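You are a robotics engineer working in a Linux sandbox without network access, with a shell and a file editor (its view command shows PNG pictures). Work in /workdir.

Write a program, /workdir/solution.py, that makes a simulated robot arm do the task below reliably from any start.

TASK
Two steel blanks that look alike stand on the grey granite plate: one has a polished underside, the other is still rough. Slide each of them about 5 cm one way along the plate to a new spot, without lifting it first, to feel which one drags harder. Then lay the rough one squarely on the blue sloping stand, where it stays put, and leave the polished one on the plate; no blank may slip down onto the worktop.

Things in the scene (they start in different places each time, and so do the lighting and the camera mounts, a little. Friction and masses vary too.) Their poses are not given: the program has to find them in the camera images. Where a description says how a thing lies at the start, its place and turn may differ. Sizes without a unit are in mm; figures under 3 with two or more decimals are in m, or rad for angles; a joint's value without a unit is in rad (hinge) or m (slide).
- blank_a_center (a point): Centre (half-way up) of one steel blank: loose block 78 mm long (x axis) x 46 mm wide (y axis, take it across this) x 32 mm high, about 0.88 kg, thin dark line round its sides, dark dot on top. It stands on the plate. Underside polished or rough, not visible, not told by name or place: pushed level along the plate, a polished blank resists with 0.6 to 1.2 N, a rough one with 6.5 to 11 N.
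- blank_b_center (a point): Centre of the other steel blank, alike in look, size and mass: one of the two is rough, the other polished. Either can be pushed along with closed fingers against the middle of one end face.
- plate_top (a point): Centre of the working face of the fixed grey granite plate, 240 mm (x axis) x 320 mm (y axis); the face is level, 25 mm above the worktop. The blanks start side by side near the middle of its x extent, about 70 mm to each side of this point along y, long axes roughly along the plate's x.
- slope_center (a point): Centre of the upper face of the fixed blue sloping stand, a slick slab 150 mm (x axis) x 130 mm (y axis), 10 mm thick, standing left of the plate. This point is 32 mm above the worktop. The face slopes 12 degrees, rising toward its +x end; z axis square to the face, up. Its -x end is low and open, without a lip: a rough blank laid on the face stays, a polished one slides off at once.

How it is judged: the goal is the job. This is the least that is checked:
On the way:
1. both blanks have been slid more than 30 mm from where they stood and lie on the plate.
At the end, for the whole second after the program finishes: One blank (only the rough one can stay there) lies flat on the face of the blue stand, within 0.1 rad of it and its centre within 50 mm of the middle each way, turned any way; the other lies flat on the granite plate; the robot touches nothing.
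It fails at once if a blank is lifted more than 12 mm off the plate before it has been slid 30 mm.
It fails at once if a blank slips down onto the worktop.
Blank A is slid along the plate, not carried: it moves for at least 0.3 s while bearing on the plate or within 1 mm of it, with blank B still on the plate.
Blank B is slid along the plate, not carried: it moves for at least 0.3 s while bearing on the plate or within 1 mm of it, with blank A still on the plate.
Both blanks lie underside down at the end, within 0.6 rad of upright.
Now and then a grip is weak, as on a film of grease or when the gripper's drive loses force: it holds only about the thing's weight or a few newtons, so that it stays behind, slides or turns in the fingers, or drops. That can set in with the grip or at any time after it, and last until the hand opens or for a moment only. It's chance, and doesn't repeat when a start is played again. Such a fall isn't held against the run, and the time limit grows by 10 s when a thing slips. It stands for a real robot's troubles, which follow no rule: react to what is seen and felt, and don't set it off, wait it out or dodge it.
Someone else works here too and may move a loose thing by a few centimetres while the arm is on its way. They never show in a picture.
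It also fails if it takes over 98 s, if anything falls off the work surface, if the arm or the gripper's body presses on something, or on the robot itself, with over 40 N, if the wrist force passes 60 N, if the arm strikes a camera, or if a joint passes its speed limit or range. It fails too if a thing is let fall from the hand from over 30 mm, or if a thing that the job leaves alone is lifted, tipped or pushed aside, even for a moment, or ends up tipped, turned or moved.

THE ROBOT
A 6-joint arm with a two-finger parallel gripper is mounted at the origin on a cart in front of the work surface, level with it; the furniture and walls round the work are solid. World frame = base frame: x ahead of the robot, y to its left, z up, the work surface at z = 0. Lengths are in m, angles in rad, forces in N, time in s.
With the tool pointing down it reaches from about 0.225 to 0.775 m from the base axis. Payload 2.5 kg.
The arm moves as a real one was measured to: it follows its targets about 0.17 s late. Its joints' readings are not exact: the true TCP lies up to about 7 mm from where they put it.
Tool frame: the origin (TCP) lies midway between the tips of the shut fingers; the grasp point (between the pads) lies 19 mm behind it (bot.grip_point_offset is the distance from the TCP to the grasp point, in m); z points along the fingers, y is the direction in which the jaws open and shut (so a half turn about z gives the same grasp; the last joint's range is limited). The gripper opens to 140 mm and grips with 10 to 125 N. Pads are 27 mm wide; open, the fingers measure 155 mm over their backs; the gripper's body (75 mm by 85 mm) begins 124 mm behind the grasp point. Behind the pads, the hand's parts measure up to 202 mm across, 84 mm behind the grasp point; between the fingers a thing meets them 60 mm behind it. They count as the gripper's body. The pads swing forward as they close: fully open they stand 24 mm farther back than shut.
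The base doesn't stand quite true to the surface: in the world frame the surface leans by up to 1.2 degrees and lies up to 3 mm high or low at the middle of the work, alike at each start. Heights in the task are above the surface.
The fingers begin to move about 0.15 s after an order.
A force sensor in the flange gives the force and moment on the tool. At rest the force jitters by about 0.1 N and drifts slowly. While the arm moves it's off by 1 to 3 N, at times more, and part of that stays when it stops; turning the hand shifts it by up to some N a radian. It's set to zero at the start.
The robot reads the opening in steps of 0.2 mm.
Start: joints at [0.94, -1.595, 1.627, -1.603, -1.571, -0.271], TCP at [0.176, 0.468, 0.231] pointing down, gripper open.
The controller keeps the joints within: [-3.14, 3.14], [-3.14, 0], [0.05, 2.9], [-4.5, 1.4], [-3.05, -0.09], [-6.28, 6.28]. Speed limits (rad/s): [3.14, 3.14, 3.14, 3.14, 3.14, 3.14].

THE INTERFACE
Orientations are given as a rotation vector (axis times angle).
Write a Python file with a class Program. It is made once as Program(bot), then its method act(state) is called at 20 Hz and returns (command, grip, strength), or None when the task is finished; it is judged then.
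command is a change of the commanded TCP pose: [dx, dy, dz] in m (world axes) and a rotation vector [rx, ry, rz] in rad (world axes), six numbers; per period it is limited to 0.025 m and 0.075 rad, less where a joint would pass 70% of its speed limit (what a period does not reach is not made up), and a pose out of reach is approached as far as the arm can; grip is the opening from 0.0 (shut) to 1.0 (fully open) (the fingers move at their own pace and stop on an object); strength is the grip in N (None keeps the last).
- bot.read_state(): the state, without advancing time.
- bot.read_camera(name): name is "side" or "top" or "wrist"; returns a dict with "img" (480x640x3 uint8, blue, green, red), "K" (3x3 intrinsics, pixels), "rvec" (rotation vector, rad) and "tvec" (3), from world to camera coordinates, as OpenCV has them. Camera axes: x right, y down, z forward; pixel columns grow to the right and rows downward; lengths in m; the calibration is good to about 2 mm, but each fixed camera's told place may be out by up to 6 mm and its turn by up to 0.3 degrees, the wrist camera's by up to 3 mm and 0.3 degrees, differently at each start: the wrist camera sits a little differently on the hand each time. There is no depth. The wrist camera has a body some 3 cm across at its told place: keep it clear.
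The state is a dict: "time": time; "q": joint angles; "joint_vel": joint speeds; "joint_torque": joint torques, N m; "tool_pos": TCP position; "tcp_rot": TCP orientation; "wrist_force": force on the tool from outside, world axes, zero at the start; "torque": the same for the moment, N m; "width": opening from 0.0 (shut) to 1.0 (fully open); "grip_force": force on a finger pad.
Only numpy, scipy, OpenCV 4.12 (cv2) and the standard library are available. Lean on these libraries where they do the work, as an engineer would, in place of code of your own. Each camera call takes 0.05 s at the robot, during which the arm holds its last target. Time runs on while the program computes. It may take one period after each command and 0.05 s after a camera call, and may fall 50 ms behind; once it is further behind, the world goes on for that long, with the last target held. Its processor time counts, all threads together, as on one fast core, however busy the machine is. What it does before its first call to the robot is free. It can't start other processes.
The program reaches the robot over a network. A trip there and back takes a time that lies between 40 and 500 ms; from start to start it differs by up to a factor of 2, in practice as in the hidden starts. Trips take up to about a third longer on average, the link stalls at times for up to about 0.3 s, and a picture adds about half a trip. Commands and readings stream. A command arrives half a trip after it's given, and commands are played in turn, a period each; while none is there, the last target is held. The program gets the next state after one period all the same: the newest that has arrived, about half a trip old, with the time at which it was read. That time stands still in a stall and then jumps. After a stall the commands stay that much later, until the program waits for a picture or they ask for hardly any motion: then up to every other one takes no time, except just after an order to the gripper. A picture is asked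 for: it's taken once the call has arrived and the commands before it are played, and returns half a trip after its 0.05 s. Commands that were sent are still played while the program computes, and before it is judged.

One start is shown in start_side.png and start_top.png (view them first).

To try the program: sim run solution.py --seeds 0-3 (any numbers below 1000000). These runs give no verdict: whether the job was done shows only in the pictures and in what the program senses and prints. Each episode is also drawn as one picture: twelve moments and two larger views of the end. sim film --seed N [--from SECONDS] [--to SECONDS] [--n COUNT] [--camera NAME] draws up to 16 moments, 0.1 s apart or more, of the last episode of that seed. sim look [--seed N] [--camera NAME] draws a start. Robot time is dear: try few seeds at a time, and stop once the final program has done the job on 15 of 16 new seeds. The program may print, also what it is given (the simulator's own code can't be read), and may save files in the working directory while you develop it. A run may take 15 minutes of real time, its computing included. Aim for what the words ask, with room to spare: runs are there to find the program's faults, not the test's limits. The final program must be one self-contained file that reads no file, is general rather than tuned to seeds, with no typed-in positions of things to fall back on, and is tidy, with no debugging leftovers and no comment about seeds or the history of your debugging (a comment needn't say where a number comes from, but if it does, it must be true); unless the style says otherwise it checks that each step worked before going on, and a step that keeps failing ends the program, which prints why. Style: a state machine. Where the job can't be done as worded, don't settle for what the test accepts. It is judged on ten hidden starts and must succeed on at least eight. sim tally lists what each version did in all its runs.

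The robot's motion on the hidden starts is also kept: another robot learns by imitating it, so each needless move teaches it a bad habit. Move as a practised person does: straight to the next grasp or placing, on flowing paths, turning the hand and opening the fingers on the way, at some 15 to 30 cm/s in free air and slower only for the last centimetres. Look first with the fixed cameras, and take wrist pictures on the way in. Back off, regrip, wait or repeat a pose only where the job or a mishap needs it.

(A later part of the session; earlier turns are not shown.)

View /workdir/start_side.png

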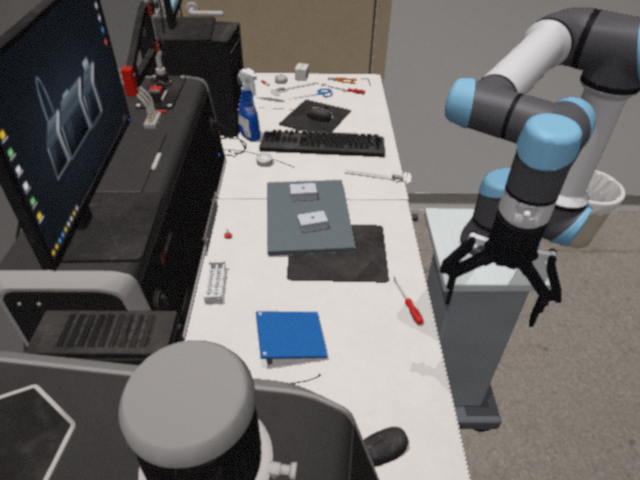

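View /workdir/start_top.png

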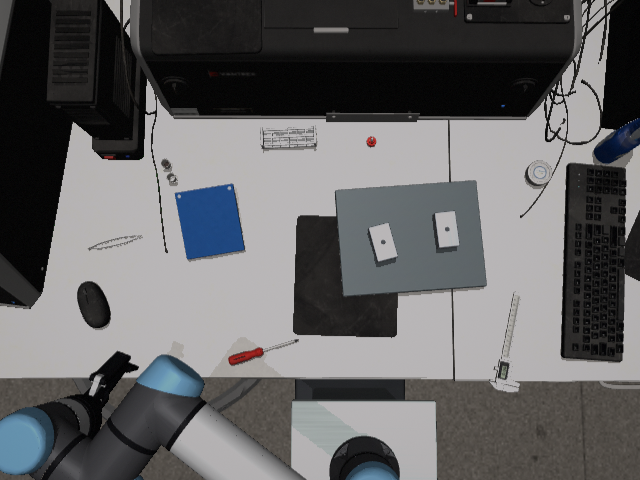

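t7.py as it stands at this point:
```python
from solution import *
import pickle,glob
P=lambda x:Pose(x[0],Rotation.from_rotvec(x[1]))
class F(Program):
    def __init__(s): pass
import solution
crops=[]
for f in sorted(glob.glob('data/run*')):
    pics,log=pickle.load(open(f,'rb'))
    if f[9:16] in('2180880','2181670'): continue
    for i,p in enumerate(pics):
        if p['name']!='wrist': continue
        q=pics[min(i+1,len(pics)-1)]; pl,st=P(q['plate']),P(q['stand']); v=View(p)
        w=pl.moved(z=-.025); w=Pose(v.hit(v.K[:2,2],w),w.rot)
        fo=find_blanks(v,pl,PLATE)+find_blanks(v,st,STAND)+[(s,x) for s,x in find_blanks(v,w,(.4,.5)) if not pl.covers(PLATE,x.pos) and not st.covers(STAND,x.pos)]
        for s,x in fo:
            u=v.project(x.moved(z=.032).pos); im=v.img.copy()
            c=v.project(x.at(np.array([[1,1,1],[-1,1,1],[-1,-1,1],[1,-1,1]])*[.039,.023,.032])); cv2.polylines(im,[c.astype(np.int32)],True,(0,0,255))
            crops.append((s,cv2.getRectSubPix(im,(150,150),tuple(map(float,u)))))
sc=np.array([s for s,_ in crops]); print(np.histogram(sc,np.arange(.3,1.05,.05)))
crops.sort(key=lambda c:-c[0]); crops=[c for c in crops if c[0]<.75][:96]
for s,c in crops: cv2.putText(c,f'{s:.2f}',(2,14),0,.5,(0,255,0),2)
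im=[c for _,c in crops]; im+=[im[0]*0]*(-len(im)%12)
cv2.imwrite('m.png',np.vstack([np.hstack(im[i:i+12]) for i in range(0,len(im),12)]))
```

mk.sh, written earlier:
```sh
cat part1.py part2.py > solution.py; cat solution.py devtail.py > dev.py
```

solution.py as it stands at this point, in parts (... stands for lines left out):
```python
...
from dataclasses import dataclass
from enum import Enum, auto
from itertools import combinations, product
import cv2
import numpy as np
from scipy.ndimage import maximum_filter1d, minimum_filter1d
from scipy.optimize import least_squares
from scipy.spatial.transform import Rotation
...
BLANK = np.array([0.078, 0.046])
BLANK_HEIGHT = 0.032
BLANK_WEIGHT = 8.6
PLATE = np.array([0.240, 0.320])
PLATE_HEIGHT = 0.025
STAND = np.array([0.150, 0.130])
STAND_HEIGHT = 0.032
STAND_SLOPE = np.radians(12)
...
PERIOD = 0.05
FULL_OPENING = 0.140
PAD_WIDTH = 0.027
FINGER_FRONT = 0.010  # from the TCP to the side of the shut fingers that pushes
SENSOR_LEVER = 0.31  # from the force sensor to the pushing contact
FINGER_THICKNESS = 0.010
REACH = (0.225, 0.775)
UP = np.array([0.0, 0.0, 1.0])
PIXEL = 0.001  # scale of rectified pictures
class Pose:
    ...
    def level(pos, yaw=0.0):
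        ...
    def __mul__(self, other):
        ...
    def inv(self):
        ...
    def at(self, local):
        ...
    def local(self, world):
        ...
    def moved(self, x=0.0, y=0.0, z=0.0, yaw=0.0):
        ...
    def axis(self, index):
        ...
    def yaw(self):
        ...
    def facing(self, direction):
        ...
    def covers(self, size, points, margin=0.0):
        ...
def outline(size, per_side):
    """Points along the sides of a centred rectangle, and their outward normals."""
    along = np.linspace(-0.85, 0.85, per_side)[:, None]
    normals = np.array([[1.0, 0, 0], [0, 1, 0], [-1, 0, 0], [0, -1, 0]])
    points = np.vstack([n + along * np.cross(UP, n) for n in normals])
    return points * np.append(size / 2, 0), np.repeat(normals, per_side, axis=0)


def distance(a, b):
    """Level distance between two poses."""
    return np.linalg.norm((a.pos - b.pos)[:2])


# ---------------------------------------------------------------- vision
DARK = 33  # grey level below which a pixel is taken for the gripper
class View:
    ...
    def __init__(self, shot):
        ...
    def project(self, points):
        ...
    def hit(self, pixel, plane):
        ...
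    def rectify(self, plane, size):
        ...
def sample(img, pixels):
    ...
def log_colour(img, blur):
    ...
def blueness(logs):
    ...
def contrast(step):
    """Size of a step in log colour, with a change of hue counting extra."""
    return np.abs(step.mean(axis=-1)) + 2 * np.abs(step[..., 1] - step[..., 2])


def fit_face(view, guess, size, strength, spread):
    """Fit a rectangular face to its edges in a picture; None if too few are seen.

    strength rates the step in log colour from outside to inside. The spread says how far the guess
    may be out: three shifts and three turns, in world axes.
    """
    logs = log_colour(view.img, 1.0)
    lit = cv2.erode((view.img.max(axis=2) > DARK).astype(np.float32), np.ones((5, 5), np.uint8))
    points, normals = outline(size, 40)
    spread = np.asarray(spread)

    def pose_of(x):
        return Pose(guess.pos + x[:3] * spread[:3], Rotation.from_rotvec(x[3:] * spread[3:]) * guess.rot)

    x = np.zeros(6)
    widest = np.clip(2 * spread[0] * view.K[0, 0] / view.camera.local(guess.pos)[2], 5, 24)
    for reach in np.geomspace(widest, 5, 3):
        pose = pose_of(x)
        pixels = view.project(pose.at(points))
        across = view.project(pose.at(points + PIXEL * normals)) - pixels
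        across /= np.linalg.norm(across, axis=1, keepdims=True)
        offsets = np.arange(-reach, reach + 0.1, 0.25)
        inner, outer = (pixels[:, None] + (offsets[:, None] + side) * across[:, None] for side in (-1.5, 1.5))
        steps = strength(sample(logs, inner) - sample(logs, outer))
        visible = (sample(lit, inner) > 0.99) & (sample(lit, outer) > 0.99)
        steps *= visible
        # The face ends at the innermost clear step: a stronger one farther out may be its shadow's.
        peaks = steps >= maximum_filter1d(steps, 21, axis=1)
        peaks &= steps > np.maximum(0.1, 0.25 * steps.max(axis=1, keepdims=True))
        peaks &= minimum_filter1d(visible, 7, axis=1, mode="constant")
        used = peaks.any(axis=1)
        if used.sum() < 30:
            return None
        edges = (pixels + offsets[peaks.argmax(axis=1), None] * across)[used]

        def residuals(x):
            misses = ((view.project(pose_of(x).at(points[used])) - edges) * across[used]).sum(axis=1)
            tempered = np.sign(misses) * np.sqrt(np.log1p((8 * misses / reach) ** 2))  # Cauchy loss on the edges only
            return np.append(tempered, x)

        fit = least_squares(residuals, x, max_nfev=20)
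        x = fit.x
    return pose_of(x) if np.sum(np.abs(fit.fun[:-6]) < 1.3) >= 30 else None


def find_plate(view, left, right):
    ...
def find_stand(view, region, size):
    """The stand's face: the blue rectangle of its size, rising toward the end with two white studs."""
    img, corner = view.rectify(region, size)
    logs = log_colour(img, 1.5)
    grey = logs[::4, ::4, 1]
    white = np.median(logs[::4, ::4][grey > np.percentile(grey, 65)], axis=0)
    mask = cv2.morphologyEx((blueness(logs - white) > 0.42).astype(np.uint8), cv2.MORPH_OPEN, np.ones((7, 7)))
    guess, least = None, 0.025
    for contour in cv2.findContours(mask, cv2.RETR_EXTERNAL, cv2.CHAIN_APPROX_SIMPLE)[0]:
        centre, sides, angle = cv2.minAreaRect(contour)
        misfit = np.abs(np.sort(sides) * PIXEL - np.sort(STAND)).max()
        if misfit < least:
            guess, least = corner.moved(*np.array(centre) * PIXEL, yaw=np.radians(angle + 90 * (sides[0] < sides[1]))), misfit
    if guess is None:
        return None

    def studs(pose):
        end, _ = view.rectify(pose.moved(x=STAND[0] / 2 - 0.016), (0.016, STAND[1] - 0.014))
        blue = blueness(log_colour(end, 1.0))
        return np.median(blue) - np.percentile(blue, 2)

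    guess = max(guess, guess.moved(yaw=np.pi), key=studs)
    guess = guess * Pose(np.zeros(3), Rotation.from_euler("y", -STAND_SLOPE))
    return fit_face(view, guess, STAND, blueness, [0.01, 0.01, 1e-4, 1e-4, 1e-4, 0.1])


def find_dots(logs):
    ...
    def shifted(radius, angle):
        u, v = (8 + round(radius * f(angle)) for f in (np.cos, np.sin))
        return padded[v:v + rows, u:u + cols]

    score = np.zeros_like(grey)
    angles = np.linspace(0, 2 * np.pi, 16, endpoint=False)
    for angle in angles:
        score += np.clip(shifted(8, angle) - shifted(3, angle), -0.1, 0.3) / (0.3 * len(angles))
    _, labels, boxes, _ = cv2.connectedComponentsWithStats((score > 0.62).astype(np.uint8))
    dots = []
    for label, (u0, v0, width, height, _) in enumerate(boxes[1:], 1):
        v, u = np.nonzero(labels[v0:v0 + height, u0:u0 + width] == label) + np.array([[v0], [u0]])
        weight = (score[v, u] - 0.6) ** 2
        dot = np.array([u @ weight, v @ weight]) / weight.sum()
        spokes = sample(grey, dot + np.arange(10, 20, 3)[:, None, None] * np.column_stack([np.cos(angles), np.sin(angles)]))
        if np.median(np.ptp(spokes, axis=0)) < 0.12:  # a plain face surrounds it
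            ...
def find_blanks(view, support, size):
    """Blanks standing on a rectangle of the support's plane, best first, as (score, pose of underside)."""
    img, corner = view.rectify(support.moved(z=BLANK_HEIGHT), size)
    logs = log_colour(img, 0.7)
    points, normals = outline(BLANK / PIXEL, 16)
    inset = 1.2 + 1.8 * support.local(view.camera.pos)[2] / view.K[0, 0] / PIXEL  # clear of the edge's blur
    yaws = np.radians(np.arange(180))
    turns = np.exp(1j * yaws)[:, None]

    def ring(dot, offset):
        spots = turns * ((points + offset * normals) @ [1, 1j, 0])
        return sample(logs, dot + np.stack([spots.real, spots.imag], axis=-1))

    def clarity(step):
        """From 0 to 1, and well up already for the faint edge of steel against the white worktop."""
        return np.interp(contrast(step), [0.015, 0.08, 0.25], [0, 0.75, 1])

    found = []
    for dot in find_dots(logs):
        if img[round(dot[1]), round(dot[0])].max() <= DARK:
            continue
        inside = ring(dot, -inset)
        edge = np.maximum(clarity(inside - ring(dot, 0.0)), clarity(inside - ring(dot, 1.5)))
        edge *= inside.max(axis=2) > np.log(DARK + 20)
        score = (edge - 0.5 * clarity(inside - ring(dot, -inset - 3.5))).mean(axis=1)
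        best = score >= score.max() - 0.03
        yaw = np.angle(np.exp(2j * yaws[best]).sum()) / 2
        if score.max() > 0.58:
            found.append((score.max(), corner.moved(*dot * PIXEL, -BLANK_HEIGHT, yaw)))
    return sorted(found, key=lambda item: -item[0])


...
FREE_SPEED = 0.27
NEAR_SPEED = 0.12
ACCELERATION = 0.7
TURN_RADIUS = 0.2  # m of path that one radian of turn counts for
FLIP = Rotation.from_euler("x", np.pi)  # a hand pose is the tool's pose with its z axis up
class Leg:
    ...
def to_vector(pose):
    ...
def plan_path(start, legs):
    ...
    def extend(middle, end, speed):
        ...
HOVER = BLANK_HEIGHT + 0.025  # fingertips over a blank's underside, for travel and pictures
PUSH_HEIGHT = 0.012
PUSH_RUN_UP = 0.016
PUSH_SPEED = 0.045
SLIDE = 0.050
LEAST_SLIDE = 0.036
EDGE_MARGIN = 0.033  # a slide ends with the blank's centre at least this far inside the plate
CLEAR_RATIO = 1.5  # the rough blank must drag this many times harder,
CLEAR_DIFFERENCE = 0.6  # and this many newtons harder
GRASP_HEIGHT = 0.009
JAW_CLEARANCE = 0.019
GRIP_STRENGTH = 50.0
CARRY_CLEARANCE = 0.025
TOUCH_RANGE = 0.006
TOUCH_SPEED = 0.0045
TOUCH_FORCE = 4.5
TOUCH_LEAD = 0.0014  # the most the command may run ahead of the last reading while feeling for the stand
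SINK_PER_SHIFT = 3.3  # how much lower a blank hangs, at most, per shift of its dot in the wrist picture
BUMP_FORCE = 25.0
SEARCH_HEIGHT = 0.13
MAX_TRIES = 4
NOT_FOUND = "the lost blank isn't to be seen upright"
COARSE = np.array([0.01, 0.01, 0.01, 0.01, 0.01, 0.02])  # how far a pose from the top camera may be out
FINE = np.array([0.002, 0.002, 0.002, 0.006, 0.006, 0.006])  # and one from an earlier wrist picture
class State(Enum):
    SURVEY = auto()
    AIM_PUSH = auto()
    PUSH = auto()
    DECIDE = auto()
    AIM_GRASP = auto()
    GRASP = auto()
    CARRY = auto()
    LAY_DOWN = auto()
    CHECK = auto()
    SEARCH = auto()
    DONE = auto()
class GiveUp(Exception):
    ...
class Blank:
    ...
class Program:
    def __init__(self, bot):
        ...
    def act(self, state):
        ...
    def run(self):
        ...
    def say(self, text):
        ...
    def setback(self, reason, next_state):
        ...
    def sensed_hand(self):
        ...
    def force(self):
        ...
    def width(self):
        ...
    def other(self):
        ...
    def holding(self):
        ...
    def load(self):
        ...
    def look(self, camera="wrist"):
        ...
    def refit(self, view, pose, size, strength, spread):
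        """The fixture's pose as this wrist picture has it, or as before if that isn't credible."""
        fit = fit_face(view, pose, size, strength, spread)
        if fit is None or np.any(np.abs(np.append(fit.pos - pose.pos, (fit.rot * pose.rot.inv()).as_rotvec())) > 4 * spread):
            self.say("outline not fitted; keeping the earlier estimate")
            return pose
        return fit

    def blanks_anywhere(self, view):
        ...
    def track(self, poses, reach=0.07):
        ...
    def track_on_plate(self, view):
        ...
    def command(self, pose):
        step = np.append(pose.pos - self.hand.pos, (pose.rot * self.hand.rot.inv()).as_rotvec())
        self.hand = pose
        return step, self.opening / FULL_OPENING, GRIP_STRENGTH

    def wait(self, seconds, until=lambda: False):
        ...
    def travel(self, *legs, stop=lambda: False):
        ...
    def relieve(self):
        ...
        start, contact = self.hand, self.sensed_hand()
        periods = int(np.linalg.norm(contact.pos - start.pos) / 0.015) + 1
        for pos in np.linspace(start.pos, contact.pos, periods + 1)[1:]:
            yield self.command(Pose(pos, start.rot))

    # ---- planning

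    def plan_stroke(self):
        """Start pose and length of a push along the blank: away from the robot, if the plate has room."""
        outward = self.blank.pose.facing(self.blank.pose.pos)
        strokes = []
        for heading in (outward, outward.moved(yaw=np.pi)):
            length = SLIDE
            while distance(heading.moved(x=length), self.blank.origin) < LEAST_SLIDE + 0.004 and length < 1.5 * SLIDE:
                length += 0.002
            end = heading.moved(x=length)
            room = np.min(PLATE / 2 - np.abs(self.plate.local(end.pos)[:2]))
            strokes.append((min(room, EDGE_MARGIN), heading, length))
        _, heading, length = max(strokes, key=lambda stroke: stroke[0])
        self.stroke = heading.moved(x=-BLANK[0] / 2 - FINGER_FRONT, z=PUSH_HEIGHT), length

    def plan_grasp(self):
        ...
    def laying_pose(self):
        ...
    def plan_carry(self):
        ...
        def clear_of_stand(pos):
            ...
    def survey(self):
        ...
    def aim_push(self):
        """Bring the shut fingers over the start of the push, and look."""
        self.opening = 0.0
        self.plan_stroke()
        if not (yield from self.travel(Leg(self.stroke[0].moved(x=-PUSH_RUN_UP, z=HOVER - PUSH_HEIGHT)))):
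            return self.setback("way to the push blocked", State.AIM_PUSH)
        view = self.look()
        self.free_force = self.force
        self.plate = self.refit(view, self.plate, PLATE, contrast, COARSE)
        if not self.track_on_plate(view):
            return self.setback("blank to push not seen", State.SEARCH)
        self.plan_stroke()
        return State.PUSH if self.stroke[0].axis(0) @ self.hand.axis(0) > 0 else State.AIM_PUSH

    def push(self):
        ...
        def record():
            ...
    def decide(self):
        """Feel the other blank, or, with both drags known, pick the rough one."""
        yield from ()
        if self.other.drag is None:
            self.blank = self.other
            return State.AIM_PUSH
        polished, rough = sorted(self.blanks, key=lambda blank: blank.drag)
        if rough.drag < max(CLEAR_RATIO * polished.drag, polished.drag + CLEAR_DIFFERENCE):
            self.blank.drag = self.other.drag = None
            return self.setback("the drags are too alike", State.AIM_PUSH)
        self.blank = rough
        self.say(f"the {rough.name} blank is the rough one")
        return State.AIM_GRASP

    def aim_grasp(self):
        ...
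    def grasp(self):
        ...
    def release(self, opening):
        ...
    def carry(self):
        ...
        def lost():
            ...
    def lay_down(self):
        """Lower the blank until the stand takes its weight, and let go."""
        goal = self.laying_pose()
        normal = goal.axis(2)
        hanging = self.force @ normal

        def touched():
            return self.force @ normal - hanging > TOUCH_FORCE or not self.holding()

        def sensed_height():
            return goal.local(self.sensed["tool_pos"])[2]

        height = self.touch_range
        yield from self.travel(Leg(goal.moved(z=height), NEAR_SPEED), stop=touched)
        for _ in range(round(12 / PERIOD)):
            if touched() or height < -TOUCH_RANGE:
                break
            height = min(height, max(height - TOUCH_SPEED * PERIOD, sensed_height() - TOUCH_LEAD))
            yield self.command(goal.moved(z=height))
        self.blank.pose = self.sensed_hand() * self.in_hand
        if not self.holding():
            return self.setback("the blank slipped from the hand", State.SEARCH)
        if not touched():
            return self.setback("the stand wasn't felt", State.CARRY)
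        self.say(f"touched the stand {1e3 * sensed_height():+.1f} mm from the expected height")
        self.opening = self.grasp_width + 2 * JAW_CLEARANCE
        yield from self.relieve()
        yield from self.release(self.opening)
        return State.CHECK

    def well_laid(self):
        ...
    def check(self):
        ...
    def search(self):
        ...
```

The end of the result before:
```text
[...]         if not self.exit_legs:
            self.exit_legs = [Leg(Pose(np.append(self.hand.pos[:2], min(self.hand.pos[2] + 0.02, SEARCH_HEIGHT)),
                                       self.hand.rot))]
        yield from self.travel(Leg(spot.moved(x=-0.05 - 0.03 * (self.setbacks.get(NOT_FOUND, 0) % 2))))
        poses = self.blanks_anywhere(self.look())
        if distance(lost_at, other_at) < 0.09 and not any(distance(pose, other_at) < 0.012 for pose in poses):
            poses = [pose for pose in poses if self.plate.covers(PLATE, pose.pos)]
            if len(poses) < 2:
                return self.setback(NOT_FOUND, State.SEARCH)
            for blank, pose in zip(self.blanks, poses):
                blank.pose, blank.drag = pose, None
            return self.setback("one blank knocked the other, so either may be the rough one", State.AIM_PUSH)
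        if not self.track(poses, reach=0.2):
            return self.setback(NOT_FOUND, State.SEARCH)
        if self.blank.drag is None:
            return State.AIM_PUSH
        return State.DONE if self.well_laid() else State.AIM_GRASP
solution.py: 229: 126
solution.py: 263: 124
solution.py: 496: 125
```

```bash
cd /workdir; python3 - <<'E'
s=open('part1.py').read()
def rep(a,b):
    global s
    assert a in s,a
    s=s.replace(a,b)
rep('''        if img[round(dot[1]), round(dot[0])].max() <= DARK:
            continue
''','')
rep("np.log(DARK + 20)","np.log(DARK + 10)")
rep('''            guess, least = corner.moved(*np.array(centre) * PIXEL, yaw=np.radians(angle + 90 * (sides[0] < sides[1]))), misfit
''','''            long_axis = np.radians(angle + 90 * (sides[0] < sides[1]))
            guess, least = corner.moved(*np.array(centre) * PIXEL, yaw=long_axis), misfit
''')
rep('''        spokes = sample(grey, dot + np.arange(10, 20, 3)[:, None, None] * np.column_stack([np.cos(angles), np.sin(angles)]))
        if np.median(np.ptp(spokes, axis=0))''','''        if np.median(np.ptp(sample(grey, dot + spokes), axis=0))''')
rep("    dots = []\n","    spokes = np.arange(10, 20, 3)[:, None, None] * np.column_stack([np.cos(angles), np.sin(angles)])\n    dots = []\n")
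rep("    strength rates the step in log colour from outside to inside. The spread says how far the guess\n    may be out","    strength rates the step in log colour from outside to inside. spread says how far the guess\n    may be out")
open('part1.py','w').write(s)
s=open('part2.py').read()
rep('''        if fit is None or np.any(np.abs(np.append(fit.pos - pose.pos, (fit.rot * pose.rot.inv()).as_rotvec())) > 4 * spread):''','''        if fit is None or np.any(np.abs(difference(fit, pose)) > 4 * spread):''')
rep("step = np.append(pose.pos - self.hand.pos, (pose.rot * self.hand.rot.inv()).as_rotvec())","step = difference(pose, self.hand)")
rep('''        height = self.touch_range
        yield from self.travel(Leg(goal.moved(z=height), NEAR_SPEED), stop=touched)
''','''        yield from self.travel(Leg(goal.moved(z=self.touch_range), NEAR_SPEED), stop=touched)
        height = goal.local(self.hand.pos)[2]
''')
rep('''    def plan_stroke(self):
        """Start pose and length of a push along the blank: away from the robot, if the plate has room."""
        outward = self.blank.pose.facing(self.blank.pose.pos)
''','''    def plan_stroke(self, direction):
        """Start pose and length of a push along the blank: this way if the plate has room, else the other."""
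        preferred = self.blank.pose.facing(direction)
''')
rep("(outward, outward.moved(yaw=np.pi))","(preferred, preferred.moved(yaw=np.pi))")
rep('''        self.plan_stroke()
        if not''','''        self.plan_stroke(self.blank.pose.pos)  # away from the robot
        if not''')
rep('''        self.plan_stroke()
        return State.PUSH if self.stroke[0].axis(0) @ self.hand.axis(0) > 0 else State.AIM_PUSH''','''        self.plan_stroke(self.hand.axis(0))
        if self.stroke[0].axis(0) @ self.hand.axis(0) < 0:
            return self.setback("no room to push this way", State.AIM_PUSH)
        return State.PUSH''')
rep("            length = SLIDE\n","            length = SLIDE  # longer if someone has moved the blank back and it would end where it first stood\n")
rep("        yield from ()\n","        yield from ()  # takes no time\n")
open('part2.py','w').write(s)
s=open('part1.py').read()
rep('''def distance(a, b):''','''def difference(a, b):
    """Shift and turn from pose b to pose a, in world axes."""
    return np.append(a.pos - b.pos, (a.rot * b.rot.inv()).as_rotvec())


def distance(a, b):''')
open('part1.py','w').write(s)
E
sh mk.sh; awk 'length>120' solution.py; python3 t7.py; python3 t4.py | grep -c None; sim run dev.py --seeds 110,128 | grep -v drawn
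```

```text
(array([  0,   0,   0,   0,   0,   1,   2,   0,   6,   4,  25, 119, 133,
        88]), array([0.3 , 0.35, 0.4 , 0.45, 0.5 , 0.55, 0.6 , 0.65, 0.7 , 0.75, 0.8 ,
       0.85, 0.9 , 0.95, 1.  ]))
0
seed 110: ran (20.81 s, 0.72 s of it while the program computed)
  peaks (forces smoothed over 0.04 s; joint_speed as a share of its limit): {'wrist_N': 16.96, 'joint_speed': 0.22}
  printed:
    data/run_19562825017.pkl
      5.9 s  slid the left blank 45 mm, drag 0.8 N
     10.1 s  slid the right blank 44 mm, drag 3.5 N
     10.1 s  the right blank is the rough one
     17.9 s  touched the stand +2.4 mm from the expected height
     19.4 s  the blank lies -1, -0 mm from the middle of the stand
     19.4 s  done: the rough blank lies on the stand
seed 128: ran (21.95 s, 0.76 s of it while the program computed)
  peaks (forces smoothed over 0.04 s; joint_speed as a share of its limit): {'wrist_N': 16.25, 'joint_speed': 0.21}
  printed:
    data/run_19562825425.pkl
      6.6 s  slid the left blank 49 mm, drag 0.6 N
     10.7 s  slid the right blank 48 mm, drag 2.9 N
     10.7 s  the right blank is the rough one
     19.0 s  touched the stand +1.4 mm from the expected height
     20.5 s  the blank lies -2, -1 mm from the middle of the stand
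     20.5 s  done: the rough blank lies on the stand
2 run
```

```bash
cd /workdir; sim run solution.py --seeds 2000-2007 | tee f1.txt | grep -v printed
```

```text
seed 2000: ran (21.24 s, 0.57 s of it while the program computed)
  peaks (forces smoothed over 0.04 s; joint_speed as a share of its limit): {'wrist_N': 20.6, 'joint_speed': 0.2}
      6.3 s  slid the left blank 46 mm, drag 0.9 N
     10.5 s  slid the right blank 48 mm, drag 3.4 N
     10.5 s  the right blank is the rough one
     18.4 s  touched the stand +1.4 mm from the expected height
     19.8 s  the blank lies -1, +0 mm from the middle of the stand
     19.8 s  done: the rough blank lies on the stand
seed 2001: ran (20.66 s, 0.78 s of it while the program computed)
  peaks (forces smoothed over 0.04 s; joint_speed as a share of its limit): {'wrist_N': 14.24, 'joint_speed': 0.21}
      6.7 s  slid the left blank 43 mm, drag 4.4 N
     10.6 s  slid the right blank 44 mm, drag 0.9 N
     10.6 s  the left blank is the rough one
     18.0 s  touched the stand +4.2 mm from the expected height
     19.2 s  the blank lies -3, +3 mm from the middle of the stand
     19.2 s  done: the rough blank lies on the stand
seed 2002: ran (20.64 s, 0.78 s of it while the program computed)
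  peaks (forces smoothed over 0.04 s; joint_speed as a share of its limit): {'wrist_N': 15.71, 'joint_speed': 0.21}
      6.0 s  slid the left blank 47 mm, drag 2.6 N
     10.0 s  slid the right blank 47 mm, drag 0.7 N
     10.0 s  the left blank is the rough one
     17.6 s  touched the stand +2.5 mm from the expected height
     19.2 s  the blank lies -1, +2 mm from the middle of the stand
     19.2 s  done: the rough blank lies on the stand
seed 2003: ran (20.57 s, 0.6 s of it while the program computed)
  peaks (forces smoothed over 0.04 s; joint_speed as a share of its limit): {'wrist_N': 14.82, 'joint_speed': 0.31}
      6.0 s  slid the left blank 45 mm, drag 0.9 N
     10.0 s  slid the right blank 45 mm, drag 4.2 N
     10.0 s  the right blank is the rough one
     17.6 s  touched the stand +2.1 mm from the expected height
     19.2 s  the blank lies -1, +1 mm from the middle of the stand
     19.2 s  done: the rough blank lies on the stand
seed 2004: ran (22.71 s, 0.71 s of it while the program computed)
  peaks (forces smoothed over 0.04 s; joint_speed as a share of its limit): {'wrist_N': 15.95, 'joint_speed': 0.25}
      7.0 s  slid the left blank 49 mm, drag 4.3 N
     11.4 s  slid the right blank 47 mm, drag 0.9 N
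     11.4 s  the left blank is the rough one
     19.7 s  touched the stand +2.2 mm from the expected height
     21.2 s  the blank lies -2, +1 mm from the middle of the stand
     21.2 s  done: the rough blank lies on the stand
seed 2005: ran (21.22 s, 0.69 s of it while the program computed)
  peaks (forces smoothed over 0.04 s; joint_speed as a share of its limit): {'wrist_N': 11.54, 'joint_speed': 0.3}
      6.2 s  slid the left blank 47 mm, drag 0.8 N
     10.3 s  slid the right blank 47 mm, drag 3.4 N
     10.3 s  the right blank is the rough one
     18.3 s  touched the stand +2.5 mm from the expected height
     19.8 s  the blank lies -3, -2 mm from the middle of the stand
     19.8 s  done: the rough blank lies on the stand
seed 2006: ran (23.02 s, 0.67 s of it while the program computed)
  peaks (forces smoothed over 0.04 s; joint_speed as a share of its limit): {'wrist_N': 20.43, 'joint_speed': 0.19}
      6.7 s  slid the left blank 49 mm, drag 0.7 N
     11.2 s  slid the right blank 47 mm, drag 3.1 N
     11.2 s  the right blank is the rough one
     19.8 s  touched the stand +2.5 mm from the expected height
     21.6 s  the blank lies -2, +2 mm from the middle of the stand
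     21.6 s  done: the rough blank lies on the stand
seed 2007: ran (20.31 s, 0.72 s of it while the program computed)
  peaks (forces smoothed over 0.04 s; joint_speed as a share of its limit): {'wrist_N': 10.7, 'joint_speed': 0.19}
      6.1 s  slid the left blank 45 mm, drag 0.7 N
     10.0 s  slid the right blank 45 mm, drag 3.4 N
     10.0 s  the right blank is the rough one
     17.6 s  touched the stand +2.1 mm from the expected height
     18.9 s  the blank lies -2, -2 mm from the middle of the stand
     18.9 s  done: the rough blank lies on the stand
seed 2000 drawn, picture: /workdir/pics/film_48_2000.png
seed 2001 drawn, picture: /workdir/pics/film_48_2001.png
seed 2002 drawn, picture: /workdir/pics/film_48_2002.png
seed 2003 drawn, picture: /workdir/pics/film_48_2003.png
seed 2004 drawn, picture: /workdir/pics/film_48_2004.png
seed 2005 drawn, picture: /workdir/pics/film_48_2005.png
seed 2006 drawn, picture: /workdir/pics/film_48_2006.png
seed 2007 drawn, picture: /workdir/pics/film_48_2007.png
8 run
```

```bash
cd /workdir; sim run solution.py --seeds 2008-2015 | tee f2.txt | grep -v 'printed\|drawn'; python3 - <<'E'
import cv2,numpy as np,re
fs=re.findall(r'picture: (\S+)',open('f1.txt').read()+open('f2.txt').read())
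im=[cv2.resize(cv2.imread(f)[675:],None,fx=.52,fy=.52,interpolation=3) for f in fs]
im+=[im[0]*0]*2
cv2.imwrite('m.png',np.vstack([np.hstack(im[i:i+3]) for i in range(0,18,3)]))
E
```

View /workdir/m.png

```text
seed 2008: ran (22.85 s, 0.78 s of it while the program computed)
  peaks (forces smoothed over 0.04 s; joint_speed as a share of its limit): {'wrist_N': 13.4, 'joint_speed': 0.32}
      6.7 s  slid the left blank 44 mm, drag 3.7 N
     11.2 s  slid the right blank 46 mm, drag 0.9 N
     11.2 s  the left blank is the rough one
     19.8 s  touched the stand +2.7 mm from the expected height
     21.4 s  the blank lies -2, +1 mm from the middle of the stand
     21.4 s  done: the rough blank lies on the stand
seed 2009: ran (21.67 s, 0.74 s of it while the program computed)
  peaks (forces smoothed over 0.04 s; joint_speed as a share of its limit): {'wrist_N': 15.79, 'joint_speed': 0.23}
      6.6 s  slid the left blank 46 mm, drag 3.8 N
     10.6 s  slid the right blank 44 mm, drag 0.8 N
     10.6 s  the left blank is the rough one
     18.9 s  touched the stand +1.7 mm from the expected height
     20.3 s  the blank lies -1, -1 mm from the middle of the stand
     20.3 s  done: the rough blank lies on the stand
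seed 2010: ran (25.64 s, 0.91 s of it while the program computed)
  peaks (forces smoothed over 0.04 s; joint_speed as a share of its limit): {'wrist_N': 17.47, 'joint_speed': 0.2}
      6.4 s  slid the left blank 45 mm, drag 0.7 N
     10.5 s  slid the right blank 45 mm, drag 3.5 N
     10.5 s  the right blank is the rough one
     13.8 s  the blank slipped from the hand; going to SEARCH
     22.9 s  touched the stand +1.8 mm from the expected height
     24.2 s  the blank lies -1, +1 mm from the middle of the stand
     24.2 s  done: the rough blank lies on the stand
seed 2011: ran (20.42 s, 0.72 s of it while the program computed)
  peaks (forces smoothed over 0.04 s; joint_speed as a share of its limit): {'wrist_N': 20.23, 'joint_speed': 0.22}
      6.1 s  slid the left blank 48 mm, drag 0.8 N
     10.0 s  slid the right blank 48 mm, drag 3.1 N
     10.0 s  the right blank is the rough one
     17.7 s  touched the stand +2.1 mm from the expected height
     19.0 s  the blank lies -2, -1 mm from the middle of the stand
     19.0 s  done: the rough blank lies on the stand
seed 2012: ran (23.51 s, 0.69 s of it while the program computed)
  peaks (forces smoothed over 0.04 s; joint_speed as a share of its limit): {'wrist_N': 16.79, 'joint_speed': 0.24}
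      7.2 s  slid the left blank 47 mm, drag 3.3 N
     11.8 s  slid the right blank 47 mm, drag 0.7 N
     11.8 s  the left blank is the rough one
     20.3 s  touched the stand +3.2 mm from the expected height
     22.0 s  the blank lies -2, +0 mm from the middle of the stand
     22.0 s  done: the rough blank lies on the stand
seed 2013: ran (20.14 s, 0.61 s of it while the program computed)
  peaks (forces smoothed over 0.04 s; joint_speed as a share of its limit): {'wrist_N': 11.93, 'joint_speed': 0.24}
      6.3 s  slid the left blank 48 mm, drag 4.2 N
     10.6 s  slid the right blank 50 mm, drag 1.0 N
     10.6 s  the left blank is the rough one
     16.1 s  the blank has shifted in the fingers; feeling for the stand from higher up
     17.4 s  touched the stand +8.7 mm from the expected height
     18.7 s  the blank lies -3, -0 mm from the middle of the stand
     18.7 s  done: the rough blank lies on the stand
seed 2014: ran (20.4 s, 0.52 s of it while the program computed)
  peaks (forces smoothed over 0.04 s; joint_speed as a share of its limit): {'wrist_N': 15.54, 'joint_speed': 0.26}
      5.9 s  slid the left blank 46 mm, drag 0.9 N
     10.1 s  slid the right blank 46 mm, drag 3.4 N
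     10.1 s  the right blank is the rough one
     17.6 s  touched the stand +1.8 mm from the expected height
     19.0 s  the blank lies -1, -1 mm from the middle of the stand
     19.0 s  done: the rough blank lies on the stand
seed 2015: ran (22.5 s, 0.7 s of it while the program computed)
  peaks (forces smoothed over 0.04 s; joint_speed as a share of its limit): {'wrist_N': 18.27, 'joint_speed': 0.21}
      6.7 s  slid the left blank 47 mm, drag 0.8 N
     11.0 s  slid the right blank 47 mm, drag 3.9 N
     11.0 s  the right blank is the rough one
     19.4 s  touched the stand +1.3 mm from the expected height
     21.1 s  the blank lies -1, +1 mm from the middle of the stand
     21.1 s  done: the rough blank lies on the stand
8 run
```

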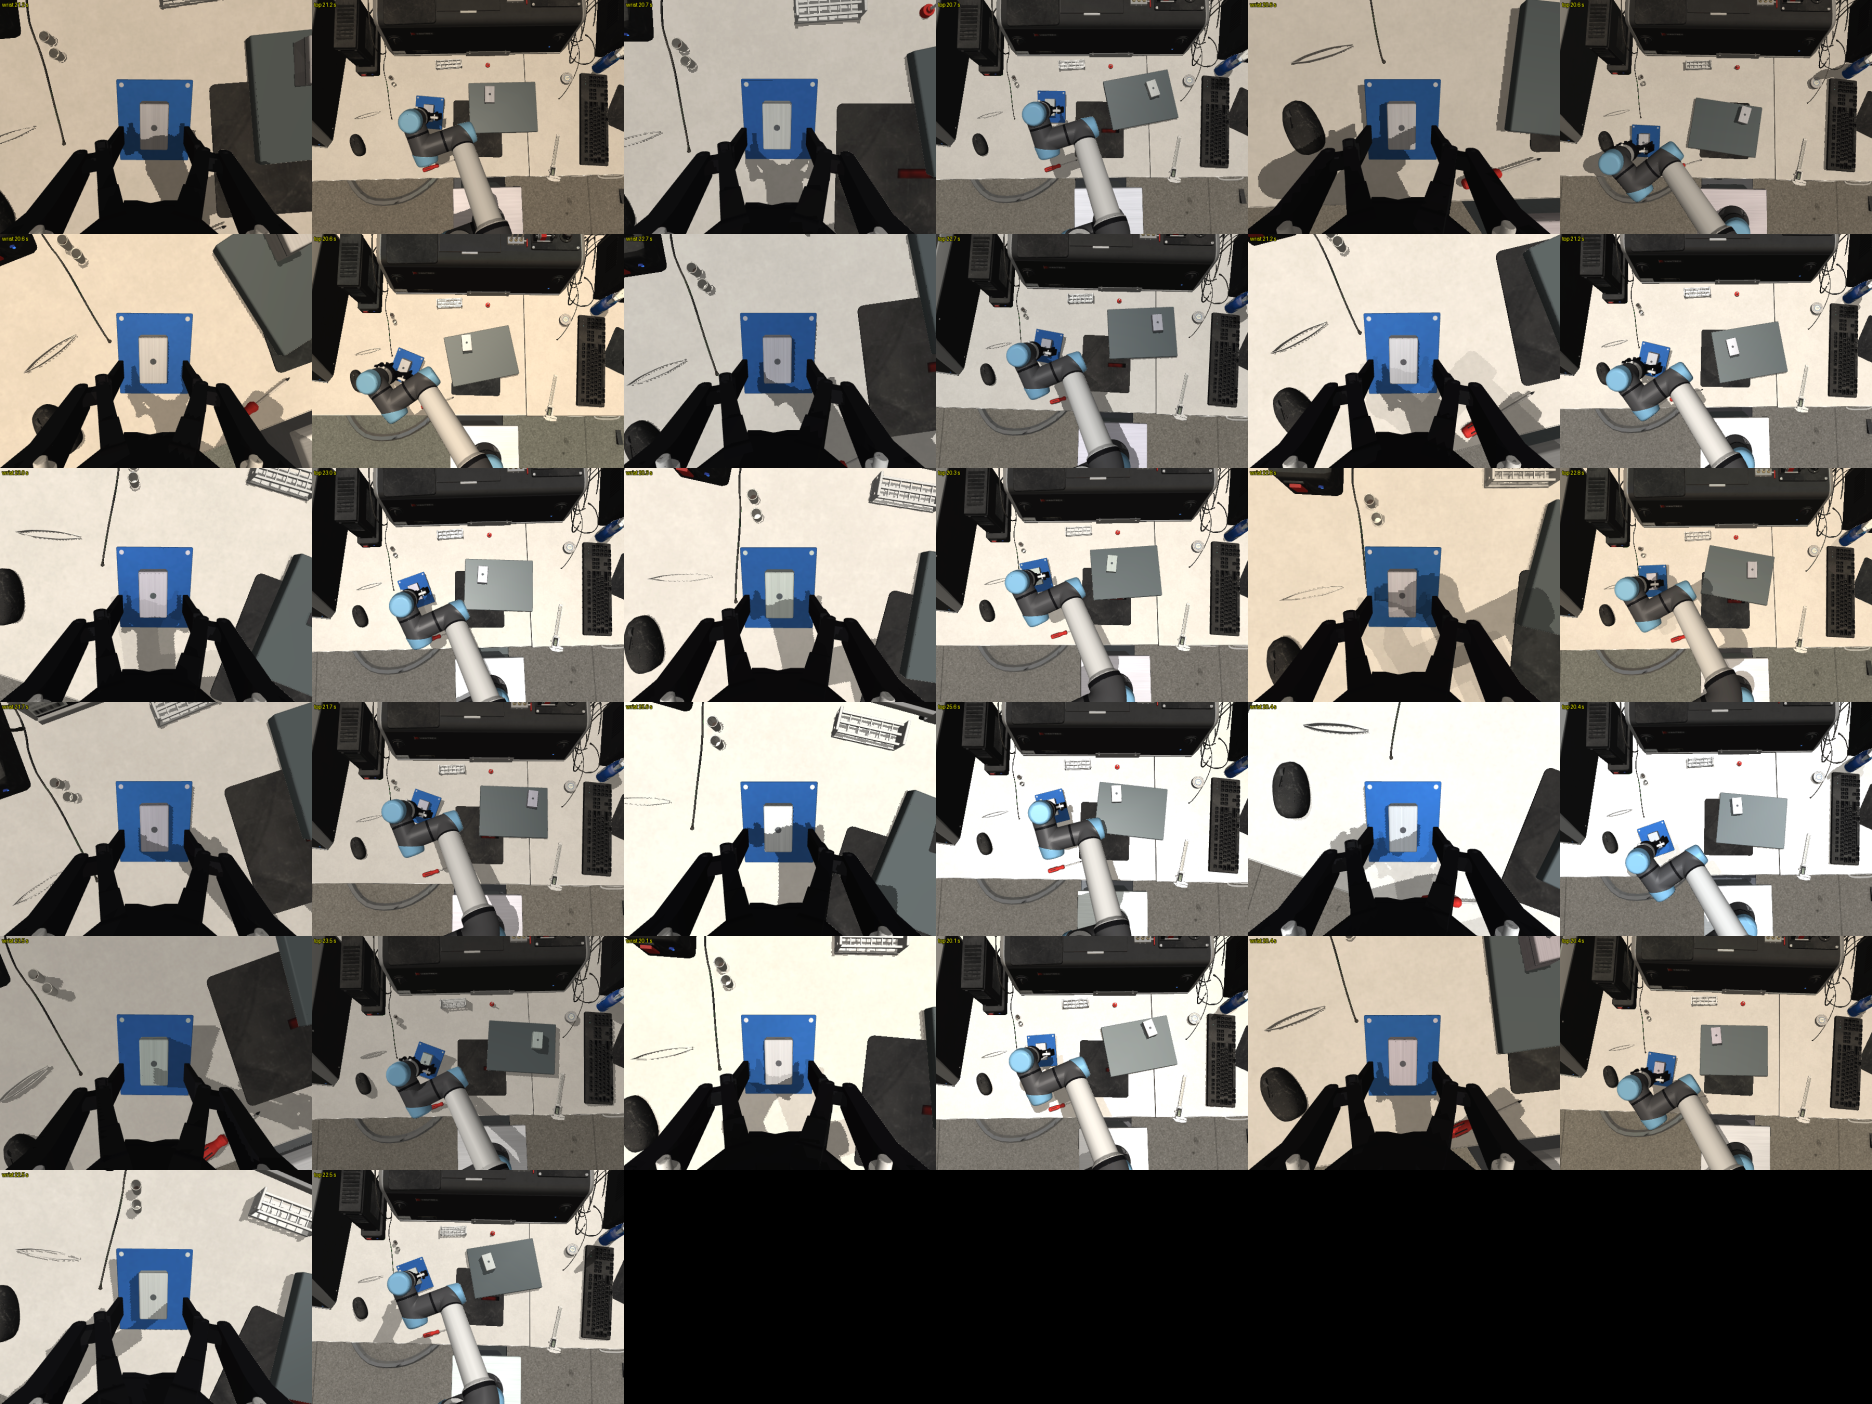

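```bash
cd /workdir; sim tally; mkdir -p dev; mv data tops part*.py t?.py exp*.py dev.py devtail.py probe*.py lg.py v.py *.sh m*.png *.txt dev/; ls; grep -n -i 'seed\|pickle\|open(' solution.py
```

```text
versions 1-9: 27 runs
version 10, exp_b.py: 1 runs, on seeds 3; peak wrist force 15 N, highest fall 30 mm
version 11, exp_c.py: 1 runs, on seeds 2; peak wrist force 10 N, highest fall 17 mm
version 12, exp_d.py: 1 runs, on seeds 9; peak wrist force 13 N, highest fall 9 mm
version 13, exp_a.py: 1 runs, on seeds 2; peak wrist force 10 N, highest fall 30 mm
version 14, exp_b.py: 1 runs, on seeds 7; peak wrist force 37 N, highest fall 14 mm
version 15, exp_c.py: 1 runs, on seeds 8; peak wrist force 10 N, highest fall 45 mm
version 16, exp_a.py: 1 runs, on seeds 2; peak wrist force 13 N, highest fall 36 mm
version 17, exp_c.py: 1 runs, on seeds 8; peak wrist force 30 N, highest fall 53 mm
version 18, exp_d.py: 1 runs, on seeds 3; peak wrist force 11 N, highest fall 36 mm
version 19, exp.py: 2 runs, on seeds 6,113; peak wrist force 24 N, highest fall 0 mm
version 20, dev.py: 2 runs, on seeds 110,128; peak wrist force 17 N, highest fall 0 mm
version 21, solution.py as it stands: 16 runs, on seeds 2000-2015; peak wrist force 21 N, highest fall 0 mm
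dev
pics
solution.py
start_side.png
start_top.png
```

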